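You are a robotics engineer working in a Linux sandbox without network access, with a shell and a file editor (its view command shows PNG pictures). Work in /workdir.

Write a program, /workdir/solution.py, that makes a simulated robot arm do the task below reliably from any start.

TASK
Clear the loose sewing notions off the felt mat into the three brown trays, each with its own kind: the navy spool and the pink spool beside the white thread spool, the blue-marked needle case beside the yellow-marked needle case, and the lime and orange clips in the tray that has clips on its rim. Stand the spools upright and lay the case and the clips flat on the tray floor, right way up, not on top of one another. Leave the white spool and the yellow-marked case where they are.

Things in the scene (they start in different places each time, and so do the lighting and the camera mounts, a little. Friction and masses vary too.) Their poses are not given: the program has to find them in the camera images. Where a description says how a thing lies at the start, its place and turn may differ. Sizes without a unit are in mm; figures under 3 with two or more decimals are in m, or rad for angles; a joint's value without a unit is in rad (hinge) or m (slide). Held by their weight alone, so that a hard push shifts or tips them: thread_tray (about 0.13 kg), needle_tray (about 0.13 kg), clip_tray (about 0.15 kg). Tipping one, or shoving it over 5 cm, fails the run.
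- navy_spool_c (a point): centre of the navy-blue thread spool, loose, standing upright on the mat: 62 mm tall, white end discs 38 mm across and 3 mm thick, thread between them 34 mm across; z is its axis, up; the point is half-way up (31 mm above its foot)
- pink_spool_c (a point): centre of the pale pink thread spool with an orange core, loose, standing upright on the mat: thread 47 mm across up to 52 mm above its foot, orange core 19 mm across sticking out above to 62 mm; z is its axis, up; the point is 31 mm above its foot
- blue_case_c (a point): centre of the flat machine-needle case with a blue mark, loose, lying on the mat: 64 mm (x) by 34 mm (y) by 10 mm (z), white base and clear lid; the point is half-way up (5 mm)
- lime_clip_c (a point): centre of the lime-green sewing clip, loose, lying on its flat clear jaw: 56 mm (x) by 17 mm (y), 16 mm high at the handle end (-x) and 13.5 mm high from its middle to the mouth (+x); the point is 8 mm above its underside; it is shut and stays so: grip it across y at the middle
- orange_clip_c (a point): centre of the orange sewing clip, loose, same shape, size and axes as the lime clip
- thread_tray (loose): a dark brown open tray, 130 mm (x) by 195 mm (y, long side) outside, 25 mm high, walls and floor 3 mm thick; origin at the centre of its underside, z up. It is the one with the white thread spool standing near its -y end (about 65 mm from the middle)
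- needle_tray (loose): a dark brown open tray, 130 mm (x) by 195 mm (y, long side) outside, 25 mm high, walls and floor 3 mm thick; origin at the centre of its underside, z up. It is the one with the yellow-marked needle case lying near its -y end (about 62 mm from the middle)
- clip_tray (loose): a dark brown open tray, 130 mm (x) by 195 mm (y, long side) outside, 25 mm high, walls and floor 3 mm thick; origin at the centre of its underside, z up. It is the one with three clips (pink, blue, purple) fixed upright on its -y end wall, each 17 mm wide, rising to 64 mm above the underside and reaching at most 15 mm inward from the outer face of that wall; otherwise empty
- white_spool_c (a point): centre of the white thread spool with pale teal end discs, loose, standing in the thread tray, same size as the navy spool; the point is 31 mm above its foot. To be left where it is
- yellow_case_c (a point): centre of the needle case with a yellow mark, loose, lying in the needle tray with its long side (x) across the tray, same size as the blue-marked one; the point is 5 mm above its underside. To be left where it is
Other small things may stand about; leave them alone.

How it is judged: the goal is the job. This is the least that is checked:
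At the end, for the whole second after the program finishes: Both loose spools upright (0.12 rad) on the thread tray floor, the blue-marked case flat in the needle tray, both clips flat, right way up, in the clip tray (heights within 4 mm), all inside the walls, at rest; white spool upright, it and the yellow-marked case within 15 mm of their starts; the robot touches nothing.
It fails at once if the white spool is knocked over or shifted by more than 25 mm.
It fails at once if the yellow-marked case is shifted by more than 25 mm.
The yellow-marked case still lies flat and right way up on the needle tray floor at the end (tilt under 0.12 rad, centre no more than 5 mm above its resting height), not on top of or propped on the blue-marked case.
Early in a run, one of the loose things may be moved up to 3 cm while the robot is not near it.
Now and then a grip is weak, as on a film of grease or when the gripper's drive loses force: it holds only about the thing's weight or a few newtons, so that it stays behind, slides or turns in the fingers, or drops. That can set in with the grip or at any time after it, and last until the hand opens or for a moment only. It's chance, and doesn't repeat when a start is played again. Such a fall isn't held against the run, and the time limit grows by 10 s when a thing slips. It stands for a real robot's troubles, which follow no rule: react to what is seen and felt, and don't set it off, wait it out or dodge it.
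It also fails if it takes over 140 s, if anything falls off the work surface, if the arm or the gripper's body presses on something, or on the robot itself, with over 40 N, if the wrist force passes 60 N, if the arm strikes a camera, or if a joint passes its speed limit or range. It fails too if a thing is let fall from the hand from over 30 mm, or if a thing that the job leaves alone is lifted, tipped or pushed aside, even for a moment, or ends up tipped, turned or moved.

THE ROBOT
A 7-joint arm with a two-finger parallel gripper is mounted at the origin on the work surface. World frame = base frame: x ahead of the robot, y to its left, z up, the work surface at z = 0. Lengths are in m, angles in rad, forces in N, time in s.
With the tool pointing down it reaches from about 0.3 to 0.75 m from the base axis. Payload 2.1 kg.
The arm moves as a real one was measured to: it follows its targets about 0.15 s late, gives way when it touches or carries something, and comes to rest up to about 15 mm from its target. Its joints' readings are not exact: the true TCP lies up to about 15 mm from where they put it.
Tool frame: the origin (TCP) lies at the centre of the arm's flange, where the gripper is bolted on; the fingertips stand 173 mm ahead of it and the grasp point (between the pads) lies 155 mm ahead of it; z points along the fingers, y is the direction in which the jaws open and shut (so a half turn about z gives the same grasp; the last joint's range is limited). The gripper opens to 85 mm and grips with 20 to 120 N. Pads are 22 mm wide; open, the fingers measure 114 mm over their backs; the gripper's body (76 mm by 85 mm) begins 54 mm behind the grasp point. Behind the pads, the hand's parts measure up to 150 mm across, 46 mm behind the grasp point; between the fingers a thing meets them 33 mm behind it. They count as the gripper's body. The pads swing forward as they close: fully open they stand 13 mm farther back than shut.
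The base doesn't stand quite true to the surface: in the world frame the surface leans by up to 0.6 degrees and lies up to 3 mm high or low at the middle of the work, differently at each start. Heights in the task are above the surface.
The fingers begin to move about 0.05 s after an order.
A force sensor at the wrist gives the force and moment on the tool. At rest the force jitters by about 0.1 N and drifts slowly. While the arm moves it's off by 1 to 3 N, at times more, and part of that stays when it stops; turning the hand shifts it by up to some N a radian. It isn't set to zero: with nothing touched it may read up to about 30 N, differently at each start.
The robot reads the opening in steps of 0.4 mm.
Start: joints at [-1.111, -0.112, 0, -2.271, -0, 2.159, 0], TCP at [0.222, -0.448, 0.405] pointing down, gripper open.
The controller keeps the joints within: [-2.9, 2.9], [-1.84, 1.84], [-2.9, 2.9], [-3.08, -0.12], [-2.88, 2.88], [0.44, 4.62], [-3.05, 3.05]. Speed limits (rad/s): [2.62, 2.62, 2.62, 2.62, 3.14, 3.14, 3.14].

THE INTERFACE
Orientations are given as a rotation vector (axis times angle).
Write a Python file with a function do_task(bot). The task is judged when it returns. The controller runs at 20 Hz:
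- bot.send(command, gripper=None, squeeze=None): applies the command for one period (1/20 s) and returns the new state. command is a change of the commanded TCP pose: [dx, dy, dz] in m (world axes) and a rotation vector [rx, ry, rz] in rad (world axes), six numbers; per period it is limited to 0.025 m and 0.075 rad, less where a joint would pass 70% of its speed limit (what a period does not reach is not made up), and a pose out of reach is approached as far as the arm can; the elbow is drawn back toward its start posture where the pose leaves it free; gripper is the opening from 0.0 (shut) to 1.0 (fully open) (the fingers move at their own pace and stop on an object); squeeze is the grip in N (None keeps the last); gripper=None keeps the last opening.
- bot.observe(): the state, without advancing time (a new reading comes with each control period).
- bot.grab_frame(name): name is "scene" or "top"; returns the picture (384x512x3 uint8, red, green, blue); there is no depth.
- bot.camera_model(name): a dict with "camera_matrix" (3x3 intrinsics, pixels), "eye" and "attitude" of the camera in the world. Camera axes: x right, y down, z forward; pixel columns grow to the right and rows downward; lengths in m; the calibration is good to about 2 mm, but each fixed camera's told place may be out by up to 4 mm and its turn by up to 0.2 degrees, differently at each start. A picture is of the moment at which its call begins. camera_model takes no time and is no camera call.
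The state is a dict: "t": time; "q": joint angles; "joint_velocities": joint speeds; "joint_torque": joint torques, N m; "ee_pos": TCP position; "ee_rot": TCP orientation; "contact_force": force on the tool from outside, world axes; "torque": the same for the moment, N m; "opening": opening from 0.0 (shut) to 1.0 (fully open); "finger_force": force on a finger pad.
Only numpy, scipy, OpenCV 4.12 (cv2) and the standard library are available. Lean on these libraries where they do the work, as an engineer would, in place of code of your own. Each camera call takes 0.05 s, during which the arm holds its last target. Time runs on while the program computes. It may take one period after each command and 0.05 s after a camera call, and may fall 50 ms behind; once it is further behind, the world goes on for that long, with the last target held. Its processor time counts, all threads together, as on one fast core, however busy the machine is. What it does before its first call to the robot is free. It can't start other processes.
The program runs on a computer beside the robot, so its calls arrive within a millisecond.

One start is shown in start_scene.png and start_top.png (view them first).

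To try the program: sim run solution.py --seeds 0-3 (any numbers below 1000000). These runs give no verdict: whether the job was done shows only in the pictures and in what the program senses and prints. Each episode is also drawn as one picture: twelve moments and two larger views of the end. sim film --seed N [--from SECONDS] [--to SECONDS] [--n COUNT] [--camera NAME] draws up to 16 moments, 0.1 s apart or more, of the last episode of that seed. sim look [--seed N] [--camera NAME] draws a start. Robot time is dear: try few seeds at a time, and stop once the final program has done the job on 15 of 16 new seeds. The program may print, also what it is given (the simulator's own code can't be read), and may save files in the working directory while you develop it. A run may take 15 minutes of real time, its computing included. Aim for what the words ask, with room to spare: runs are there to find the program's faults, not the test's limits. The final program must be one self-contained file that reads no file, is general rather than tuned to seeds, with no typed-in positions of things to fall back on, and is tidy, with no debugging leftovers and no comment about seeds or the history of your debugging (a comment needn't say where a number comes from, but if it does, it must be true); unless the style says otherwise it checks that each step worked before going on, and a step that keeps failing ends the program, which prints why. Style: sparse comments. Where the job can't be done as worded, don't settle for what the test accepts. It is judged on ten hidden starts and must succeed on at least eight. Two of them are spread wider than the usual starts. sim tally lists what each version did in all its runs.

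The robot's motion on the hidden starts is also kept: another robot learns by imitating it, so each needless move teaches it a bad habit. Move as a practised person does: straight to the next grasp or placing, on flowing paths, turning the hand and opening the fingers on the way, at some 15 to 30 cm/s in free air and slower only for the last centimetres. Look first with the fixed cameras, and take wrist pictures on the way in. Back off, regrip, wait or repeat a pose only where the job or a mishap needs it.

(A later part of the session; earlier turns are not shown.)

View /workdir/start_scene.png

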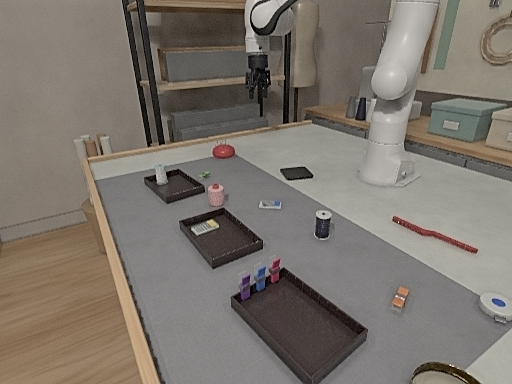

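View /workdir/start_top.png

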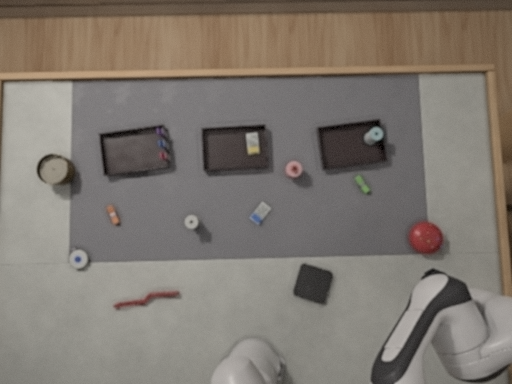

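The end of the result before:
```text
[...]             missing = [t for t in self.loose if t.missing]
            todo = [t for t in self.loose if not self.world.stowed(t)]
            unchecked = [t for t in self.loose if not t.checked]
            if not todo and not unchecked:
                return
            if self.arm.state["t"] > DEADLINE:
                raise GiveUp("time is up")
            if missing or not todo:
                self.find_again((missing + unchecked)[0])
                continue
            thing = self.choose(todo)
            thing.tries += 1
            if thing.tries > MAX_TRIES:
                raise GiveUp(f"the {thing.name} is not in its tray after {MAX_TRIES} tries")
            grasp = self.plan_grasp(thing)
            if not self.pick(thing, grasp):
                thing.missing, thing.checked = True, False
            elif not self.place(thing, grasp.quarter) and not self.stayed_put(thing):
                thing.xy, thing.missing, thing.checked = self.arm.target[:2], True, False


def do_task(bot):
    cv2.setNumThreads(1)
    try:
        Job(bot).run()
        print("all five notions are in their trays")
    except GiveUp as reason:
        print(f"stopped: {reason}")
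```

```bash
cd /workdir && sed -n 1,420p solution.py
```

```bash
cd /workdir && sed -n 420,830p solution.py
```

```bash
cd /workdir && sed -n 830,1300p solution.py; cat rec.py; cat p1.py
```

```text
"""Sort the loose sewing notions into their trays.

Things are found by matching small rendered models against the pictures. The hand's true
pose is tracked by a Kalman filter that sees the wrist's cap from above, sees the gripper
from the side and feels the surface. The top camera defines the world frame.

A hand pose is (x, y, z of the shut fingertips, tilt about x, tilt about y, yaw).
"""
from collections import deque, namedtuple
from itertools import permutations, product

import cv2
import numpy as np
from scipy.ndimage import gaussian_filter1d
from scipy.spatial.transform import Rotation

PI = np.pi
DT, LAG = 0.05, 0.085
TIP, STROKE, SQUEEZE = 0.173, 0.085, 30.0
CRUISE, CREEP, ACCEL, TURN_RADIUS = 0.27, 0.026, 0.7, 0.22
TOUCH_FORCE, BUMP_FORCE = 3.5, 10.0
TRAY_X, TRAY_Y, TRAY_H, FLOOR = 0.065, 0.0975, 0.025, 0.003
WORK_LO, WORK_HI = np.array([0.24, -0.56]), np.array([0.80, 0.56])
MAX_TRIES, DEADLINE = 7, 130.0
SURE, NO_FIT = 0.82, (0.0, None, 0.0, 0)  # a fit is (score, xy, yaw, roll)
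UP = np.array([0.0, 0.0, 1.0])
DOWN = np.diag([1.0, -1.0, -1.0])
LINKS = [(0, .333, 0), (0, 0, -1), (0, .316, 1), (.0825, 0, 1), (-.0825, .384, -1),
         (0, 0, 1), (.088, .107, 1)]
USUAL_SAG = [0, 0.0025, 0, -0.008, 0, -0.005, 0]
CAP_CENTRE, CAP_LEAN, CAP_RADIUS = np.array([0.0895, 0.074, 0.002]), 0.15, 0.032
# How the arm yields, fitted to its recorded motion: per joint, and at the flange.
JOINT_SPRING = np.array([40, 30, 50, 25, 35, 25, 10.0])
JOINT_DAMPING = np.array([7, 6, 3, 6.3, 2.6, 1.5, 0.95])
JOINT_INERTIA = np.array([0.3, 0.4, 0, 0, 0.03, 0.06, 0])
JOINT_FRICTION = np.array([1.0, 1.2, 0.8, 0.5, 0.7, 0.75, 0.4])
TOOL_SPRING, TOOL_DAMPING, TOOL_MASS = np.repeat([[720, 16], [18, 1.8], [4.0, 0]], 3, axis=1)
OPPONENT = np.array([[.33, .33, .33], [1.4, -1.4, 0], [.6, .6, -1.2]], np.float32)


Grasp = namedtuple("Grasp", "cost room pose gap width quarter")


class GiveUp(Exception):
    pass


# ---------------------------------------------------------------- geometry

def rot(v):
    return cv2.Rodrigues(np.array(v, float))[0]


def wrap(a, period=2 * PI):
    return (a + period / 2) % period - period / 2


def ease(s):
    s = np.clip(s, 0, 1)
    return s * s * (3 - 2 * s)


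def limit(v, size):
    return v * min(1.0, size / (np.linalg.norm(v) + 1e-12))


def interpolate(x, xs, rows):
    return np.array([np.interp(x, xs, column) for column in rows.T]).T


def heading(a):
    return np.array([np.cos(a), np.sin(a)])


def transform(T, points):
    return points @ T[:3, :3].T + T[:3, 3]


def attitude(pose):
    return rot([pose[3], pose[4], 0]) @ rot(UP * pose[5]) @ DOWN


def pose_of(p, R, near_yaw):
    z = R[:, 2]
    tilt = np.array([z[1], -z[0], 0]) / np.sinc(np.arccos(np.clip(-z[2], -1, 1)) / PI)
    x = rot(-tilt) @ R[:, 0]
    return np.r_[p + TIP * z, tilt[:2], near_yaw + wrap(np.arctan2(x[1], x[0]) - near_yaw)]


def link_frames(q, T):
    frames = []
    for (a, d, sa), angle in zip(LINKS, q):
        ca, c, s = 1 - abs(sa), np.cos(angle), np.sin(angle)
        T = T @ np.array([[c, -s, 0, a], [s * ca, c * ca, -sa, -sa * d],
                          [s * sa, c * sa, ca, ca * d], [0, 0, 0, 1]])
        frames.append(T)
    return frames


def circle(n):
    return heading(np.arange(n) * 2 * PI / n).T


def cylinder(r, z0, z1):
    return np.array([[*(r * c), z] for z in (z0, z1) for c in circle(16)]) / 1000


def box(x0, x1, y, z0, z1):
    return np.array(list(product((x0, x1), (-y, y), (z0, z1)))) / 1000


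def linkage(gap):
    """Pivots (y, z in mm) of one finger: inner link's two ends, outer knuckle's three."""
    dy = gap * 500 - 5.7
    dz = np.sqrt(57.5 ** 2 - dy ** 2)
    a, c = np.array([13.2, 71.7]), np.array([30.6, 65.7])
    b = a + [dy, dz]
    return a, b, c, c + 31.7 * heading(np.arctan2(dz, dy) - 0.99), b + [18, -6.5]


def set_back(gap):
    """How far the fingertips stand behind their shut position."""
    return (linkage(0)[1][1] - linkage(gap)[1][1]) / 1000


def gripper_parts(gap):
    a, b, c, d, e = linkage(gap)
    y, z, ring = gap * 500, b[1], circle(8)
    bars = [(c, d, 6, 7), (d, e, 5.5, 12.5), (a, b, 5, 16), (b, e, 5, 10)]
    profiles = [(np.r_[u + r * ring, v + r * ring], w) for u, v, r, w in bars]
    profiles.append((np.array([[y, z + 6], [y + 12, z], [y + 12, z + 30], [y + 8, z + 43], [y, z + 43]]), 11))
    profiles.append((np.array([[0, 40], [37, 40], [37, 68], [16, 92], [0, 92]]), 13))
    return [cylinder(37, 0, 48)] + [
        np.vstack([np.c_[np.full(len(yz), x), yz * [side, 1]] for x in (-w, w)]) / 1000
        for yz, w in profiles for side in (-1, 1)]


def hand_balls(gap):
    """Balls (x, y, z, radius) that cover the hand, in the tool frame moved to the fingertips."""
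    a, b, _, d, e = linkage(gap)
    pad = [(gap * 500 + 7, b[1] + z) for z in (37, 24, 11)]
    half = [(5, *p, 7) for p in pad] + [(7, *p, 8) for p in (d, e, (d + e) / 2)]
    half += [(10, *b, 9), (10, *(a + b) / 2, 10)]
    balls = [(sx * x, sy * y, z, r) for x, y, z, r in half for sx in (-1, 1) for sy in (-1, 1)]
    balls += [(0, 0, 70, 24), (0, 0, 35, 44), (0, 0, -25, 55)]
    return np.array(balls) / 1000 - [0, 0, TIP, 0]


def gaps(centres, radii, obstacles):
    """Least distance from balls to upright capsules (ax, ay, bx, by, radius, top)."""
    ax, ay, bx, by, r, top = obstacles.T
    x, y, ux, uy = centres[..., :1] - ax, centres[..., 1:2] - ay, bx - ax, by - ay
    s = np.clip((x * ux + y * uy) / (ux * ux + uy * uy + 1e-12), 0, 1)
    side, above = np.hypot(x - s * ux, y - s * uy) - r, centres[..., 2:] - top
    d = np.where((side > 0) & (above > 0), np.hypot(side, above), np.maximum(side, above))
    return (d.min(-1) - radii).min(-1)


def clearance(poses, balls, obstacles):
    poses = np.array(poses)
    turn = Rotation.from_rotvec(poses[:, 3:] * [1, 1, 0]) * Rotation.from_rotvec(poses[:, 3:] * UP)
    centres = balls[:, :3] @ (turn.as_matrix() @ DOWN).transpose(0, 2, 1) + poses[:, None, :3]
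    return gaps(centres, balls[:, 3], obstacles)


# ---------------------------------------------------------------- vision

class Camera:
    def __init__(self, K, eye, R, blur):
        self.K, self.eye, self.R, self.blur = K, eye, R, blur

    def project(self, points):
        p = (points - self.eye) @ self.R @ self.K.T
        return p[..., :2] / p[..., 2:]

    def ground(self, uv, z):
        ray = self.R @ np.linalg.solve(self.K, [uv[0], uv[1], 1.0])
        return self.eye + ray * (z - self.eye[2]) / ray[2]

    def draw(self, parts, colours, back, pad):
        """Paint convex parts in order; returns the patch and its corner pixel."""
        outlines = [self.project(p) for p in parts]
        every = np.vstack(outlines)
        corner = np.floor(every.min(0)).astype(int) - pad
        w, h = np.ceil(every.max(0)).astype(int) + pad + 1 - corner
        patch = np.empty((4 * h, 4 * w, len(back)), np.uint8)
        cv2.rectangle(patch, (0, 0), (4 * int(w), 4 * int(h)), tuple(map(float, back)), -1)
        for uv, colour in zip(outlines, colours):
            hull = cv2.convexHull(np.int32(((uv - corner) * 4 + 1.5) * 16))
            cv2.fillConvexPoly(patch, hull, tuple(map(float, colour)), 8, 4)
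        patch = cv2.resize(patch, (w, h), interpolation=cv2.INTER_AREA)
        return np.float32(patch), corner


def blur(image, sigma):
    return cv2.GaussianBlur(image, (0, 0), sigma)


def sample(image, uv):
    values = cv2.remap(image, np.float32(uv).reshape(-1, *uv.shape[-2:]), None, cv2.INTER_LINEAR,
                       borderMode=cv2.BORDER_REPLICATE)
    return values if uv.ndim == 3 else values[0]


def window(image, corner, shape, reach):
    h, w = shape[:2]
    centre = (corner[0] + (w - 1) / 2, corner[1] + (h - 1) / 2)
    return cv2.getRectSubPix(image, (w + 2 * reach, h + 2 * reach), centre, patchType=cv2.CV_32F)


def vertex(a, b, c):
    bend = a - 2 * b + c
    return float(np.clip((a - c) / (2 * bend), -1, 1)) if bend < -1e-9 else 0.0


def peak(scores):
    """Sub-pixel offset of the best score from the middle, and that score."""
    inner = scores[1:-1, 1:-1]
    y, x = np.add(np.unravel_index(inner.argmax(), inner.shape), 1)
    at = np.array([x + vertex(*scores[y, x - 1:x + 2]), y + vertex(*scores[y - 1:y + 2, x])])
    return at - len(scores) // 2, float(scores[y, x])


def match_dark(camera, grey, parts, reach, below=None):
    """Pixel shift of a dark shape's outline from where it is expected, and its contrast."""
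    mask, corner = camera.draw(parts, [(255,)] * len(parts), (0,), 4)
    kernel = blur(mask, 1.5) - mask
    if below is not None:
        kernel[:max(0, int(camera.project(below)[1]) - corner[1])] = 0
    scores = cv2.matchTemplate(window(grey, corner, mask.shape, reach), kernel - kernel.mean(), cv2.TM_CCORR)
    return peak(scores / np.abs(kernel).sum())


def round_outlines(image):
    """Circles (column, row, radius) along nearly all of which a sharp edge runs."""
    grey = np.float32(image[..., 1])
    gx, gy = cv2.Sobel(grey, -1, 1, 0, scale=1 / 8), cv2.Sobel(grey, -1, 0, 1, scale=1 / 8)
    strength = gx * gx + gy * gy + 16
    field = (gx * gx - gy * gy) / strength, 2 * gx * gy / strength
    y, x = np.mgrid[-22:23, -22:23]
    radii, scores = np.arange(9, 20), []
    for r in radii:
        ring = np.maximum(1 - np.abs(np.hypot(x, y) - r), 0)
        kernels = [ring / ring.sum() * wave(2 * np.arctan2(y, x)) for wave in (np.cos, np.sin)]
        scores.append(sum(cv2.filter2D(f, -1, k) for f, k in zip(field, kernels)))
    best = np.max(scores, 0)
    rows, columns = np.nonzero((best > 0.55) & (best == cv2.dilate(best, np.ones((21, 21), np.uint8))))
    return [(u, v, max(r for r, s in zip(radii, scores) if s[v, u] > 0.7 * best[v, u]) - 0.5)
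            for v, u in zip(rows, columns)]


def match_colour(camera, image, parts, colours, back, shading, reach):
    """Pixel shift of a coloured model from where it is expected, and their correlation."""
    order = np.argsort([p[:, 2].mean() - 0.05 * np.linalg.norm(p.mean(0) - camera.eye) for p in parts])
    patch, corner = camera.draw([parts[i] for i in order], [(*colours[i], 255) for i in order], (*back, 0), 4)
    patch = blur(patch, camera.blur)
    weight = np.minimum(blur(patch[..., 3], 1.6) / 50, 1)
    mix = OPPONENT * np.float32([[shading], [1], [1]])
    model = cv2.transform(patch[..., :3], mix)
    model[..., 1:] = blur(model[..., 1:], 1.3 * camera.blur)  # the cameras blur colour more than brightness
    model -= np.tensordot(weight, model, 2) / weight.sum()
    seen = cv2.transform(window(image, corner, weight.shape, reach), mix)
    seen -= seen.mean((0, 1))

    def total(values):
        return cv2.matchTemplate(np.ascontiguousarray(values), weight, cv2.TM_CCORR)

    spread = total((seen ** 2).sum(2)) - sum(total(c) ** 2 for c in cv2.split(seen)) / weight.sum()
    energy = float((model ** 2 * weight[..., None]).sum())
    cross = cv2.matchTemplate(seen, model * weight[..., None], cv2.TM_CCORR)
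    return peak(cross / np.sqrt((spread + 0.03 * energy) * energy))


class Thing:
    """A loose notion. It rests turned by yaw, after `roll` quarter turns about its own x."""

    def __init__(self, name, kind, size, model, mark, shading, fixed=False):
        self.name, self.kind, self.shading, self.fixed = name, kind, shading, fixed
        self.hue = None if mark is None else OPPONENT[1:] @ np.float32(mark)
        self.size = np.array(size) / 1000
        self.parts, self.colours = zip(*model)
        self.xy, self.yaw, self.roll = None, 0.0, 0
        self.seen, self.likeness, self.tries = 0.0, 0.0, 0
        self.checked, self.missing = False, False

    def height(self, roll=None):
        return self.size[1 if (self.roll if roll is None else roll) % 2 else 2]

    def stands(self, roll=None):
        return self.kind == "spool" and (self.roll if roll is None else roll) == 0

    def rolls(self):
        return (0, 1) if self.kind == "spool" else (0, 1, 2, 3)

    def turn(self, yaw, roll):
        return rot(UP * yaw) @ rot([roll * PI / 2, 0, 0])

    def balls(self):
        half = self.size / 2
        if self.kind == "spool":
            return np.array([[0, 0, z * (half[2] - half[0]), half[0]] for z in (-1, 0, 1)])
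        r = half[2]
        return np.array([[x * (half[0] - r), y * (half[1] - r), 0, r]
                         for x in (-1, -.5, 0, .5, 1) for y in (-1, 1)])

    def capsule(self, base):
        extent = np.abs(self.turn(0, self.roll) @ self.size)[:2] / 2
        along = heading(self.yaw + PI / 2 * extent.argmax()) * np.ptp(extent) * 1.25
        return [*(self.xy - along), *(self.xy + along), extent.min(), base + self.height()]


def make_things():
    def reel(disc, thread):
        return [(cylinder(17, -28, 28), thread), (cylinder(19, 28, 31), disc),
                (cylinder(19, -31, -28), np.multiply(disc, 0.85)),
                (cylinder(3.5, 31, 31), (50, 50, 50)), (cylinder(3.5, -31, -31), (50, 50, 50))]

    def case(mark):
        return [(box(-32, 32, 17, -5, 5), (165, 165, 162)), (box(11, 29, 15, 5, 5), mark)]

    def clip(colour):
        spring = np.add(colour, 165) / 2
        handle = np.vstack([box(-28, -28, 8.5, 4, 8), box(-5, -5, 8.5, -1, 4)])
        sides = [(box(x0, x1, 0, z0, z1) + [0, y, 0], shade) for y in (-0.0085, 0.0085)
                 for x0, x1, z0, z1, shade in ((-5, 4, -6, 2, spring), (-28, -5, -8, -6, (115, 115, 112)))]
        return [(handle, colour), (box(5, 28, 8.5, -5, 5.5), colour), (box(-5, 5, 8.5, -2, 3), colour),
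                (box(-5, 5, 8.5, 4, 5), spring), *sides]

    teal, yellow, blue, rose = (150, 180, 180), (180, 165, 95), (85, 112, 170), (185, 142, 140)
    lime, orange = (128, 170, 98), (185, 125, 88)
    pink = [(cylinder(23.5, -31, 20), (155, 118, 116)), (cylinder(23.5, 20, 21), rose),
            (cylinder(9.5, 21, 31), (150, 85, 75)), (cylinder(5, 31, 31), (80, 35, 30))]
    return [
        Thing("white spool", "spool", (38, 38, 62), reel(teal, (135, 138, 133)), teal, 1.0, True),
        Thing("yellow case", "case", (64, 34, 10), case(yellow), yellow, 1.0, True),
        Thing("navy spool", "spool", (38, 38, 62), reel((185, 183, 175), (48, 48, 57)), None, 1.0),
        Thing("pink spool", "spool", (47, 47, 62), pink, rose, 0.5),
        Thing("blue case", "case", (64, 34, 10), case(blue), blue, 1.0),
        Thing("lime clip", "clip", (56, 17, 16), clip(lime), lime, 0.4),
        Thing("orange clip", "clip", (56, 17, 16), clip(orange), orange, 0.4)]


class Tray:
    SLOTS = {"spool": (-0.001, 0.056), "case": (0.016,), "clip": (-0.026, 0.048)}

    def __init__(self, xy, yaw):
        self.xy, self.yaw, self.kind = xy, yaw, None

    def world(self, points):
        return np.asarray(points) @ rot(UP * self.yaw)[:2, :2].T + self.xy

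    def local(self, points):
        return (points - self.xy) @ rot(UP * self.yaw)[:2, :2]

    def holds(self, xy):
        return bool((np.abs(self.local(xy)) < [TRAY_X, TRAY_Y]).all())

    def corners(self, inset=0.0):
        return self.world(np.array([[-1, -1], [1, -1], [1, 1], [-1, 1]]) * [TRAY_X - inset, TRAY_Y - inset])

    def capsules(self, z):
        c = self.corners(FLOOR / 2)
        walls = [[*c[i], *c[i - 1], FLOOR / 2, z + TRAY_H] for i in range(4)]
        if self.kind == "clip":
            walls.append([*self.world([[-.05, .004 - TRAY_Y], [.05, .004 - TRAY_Y]]).ravel(), .011, z + .064])
        return walls


class Calibration:
    """Errors of the joint readings, the base's and the scene camera's pose, and the surface."""

    def __init__(self, top, scene):
        self.top, self.told_scene = top, scene
        self.x = np.r_[USUAL_SAG, np.zeros(15)]
        self.P = np.diag(np.r_[[.004] * 7, [.0025] * 3, [.002] * 3, [.0035] * 3, [.003] * 3, .002, .005, .005] ** 2)

    def base(self, x):
        T = np.eye(4)
        T[:3, :3] = rot(x[10:13])
        T[:3, 3] = self.top.eye - T[:3, :3] @ self.top.eye + x[7:10]
        return T

    def frames(self, q, x=None):
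        x = self.x if x is None else x
        return link_frames(q + x[:7], self.base(x))

    def scene(self, x=None):
        x = self.x if x is None else x
        told, T = self.told_scene, self.base(x)
        return Camera(told.K, transform(T, told.eye + x[13:16]), T[:3, :3] @ rot(x[16:19]) @ told.R, told.blur)

    def surface(self, xy, x=None):
        x = self.x if x is None else x
        z = x[19] + x[20] * (xy[0] - 0.5) + x[21] * xy[1]
        return transform(self.base(x), np.array([xy[0], xy[1], z]))[2]

    def update(self, predict, surprise, sigma):
        now = np.atleast_1d(predict(self.x))
        H = np.array([(predict(self.x + 1e-5 * e) - now) / 1e-5 for e in np.eye(len(self.x))]).T
        inverse = np.linalg.inv(H @ self.P @ H.T + np.square(sigma) * np.eye(len(now)))
        surprise = np.atleast_1d(surprise)
        if surprise @ inverse @ surprise < 20:
            gain = self.P @ H.T @ inverse
            self.x = self.x + gain @ surprise
            self.P = self.P - gain @ H @ self.P

    def loosen(self):
        self.P[:7, :7] += 0.0007 ** 2 * np.eye(7)

    def see_cap(self, image, q):
        link = self.frames(q)[5]
        u, v = self.top.project(transform(link, CAP_CENTRE))
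        if not (15 < u < image.shape[1] - 15 and 15 < v < image.shape[0] - 15):
            return
        axes = np.array([[np.cos(CAP_LEAN), -np.sin(CAP_LEAN), 0], [0, 0, 1]])
        disc = transform(link, CAP_CENTRE + CAP_RADIUS * circle(24) @ axes)
        shift, contrast = match_dark(self.top, np.minimum(image[..., 1], 120), [disc], 12)
        if contrast > 6:
            self.update(lambda x: self.top.project(transform(self.frames(q, x)[5], CAP_CENTRE)), shift, 0.4)
```

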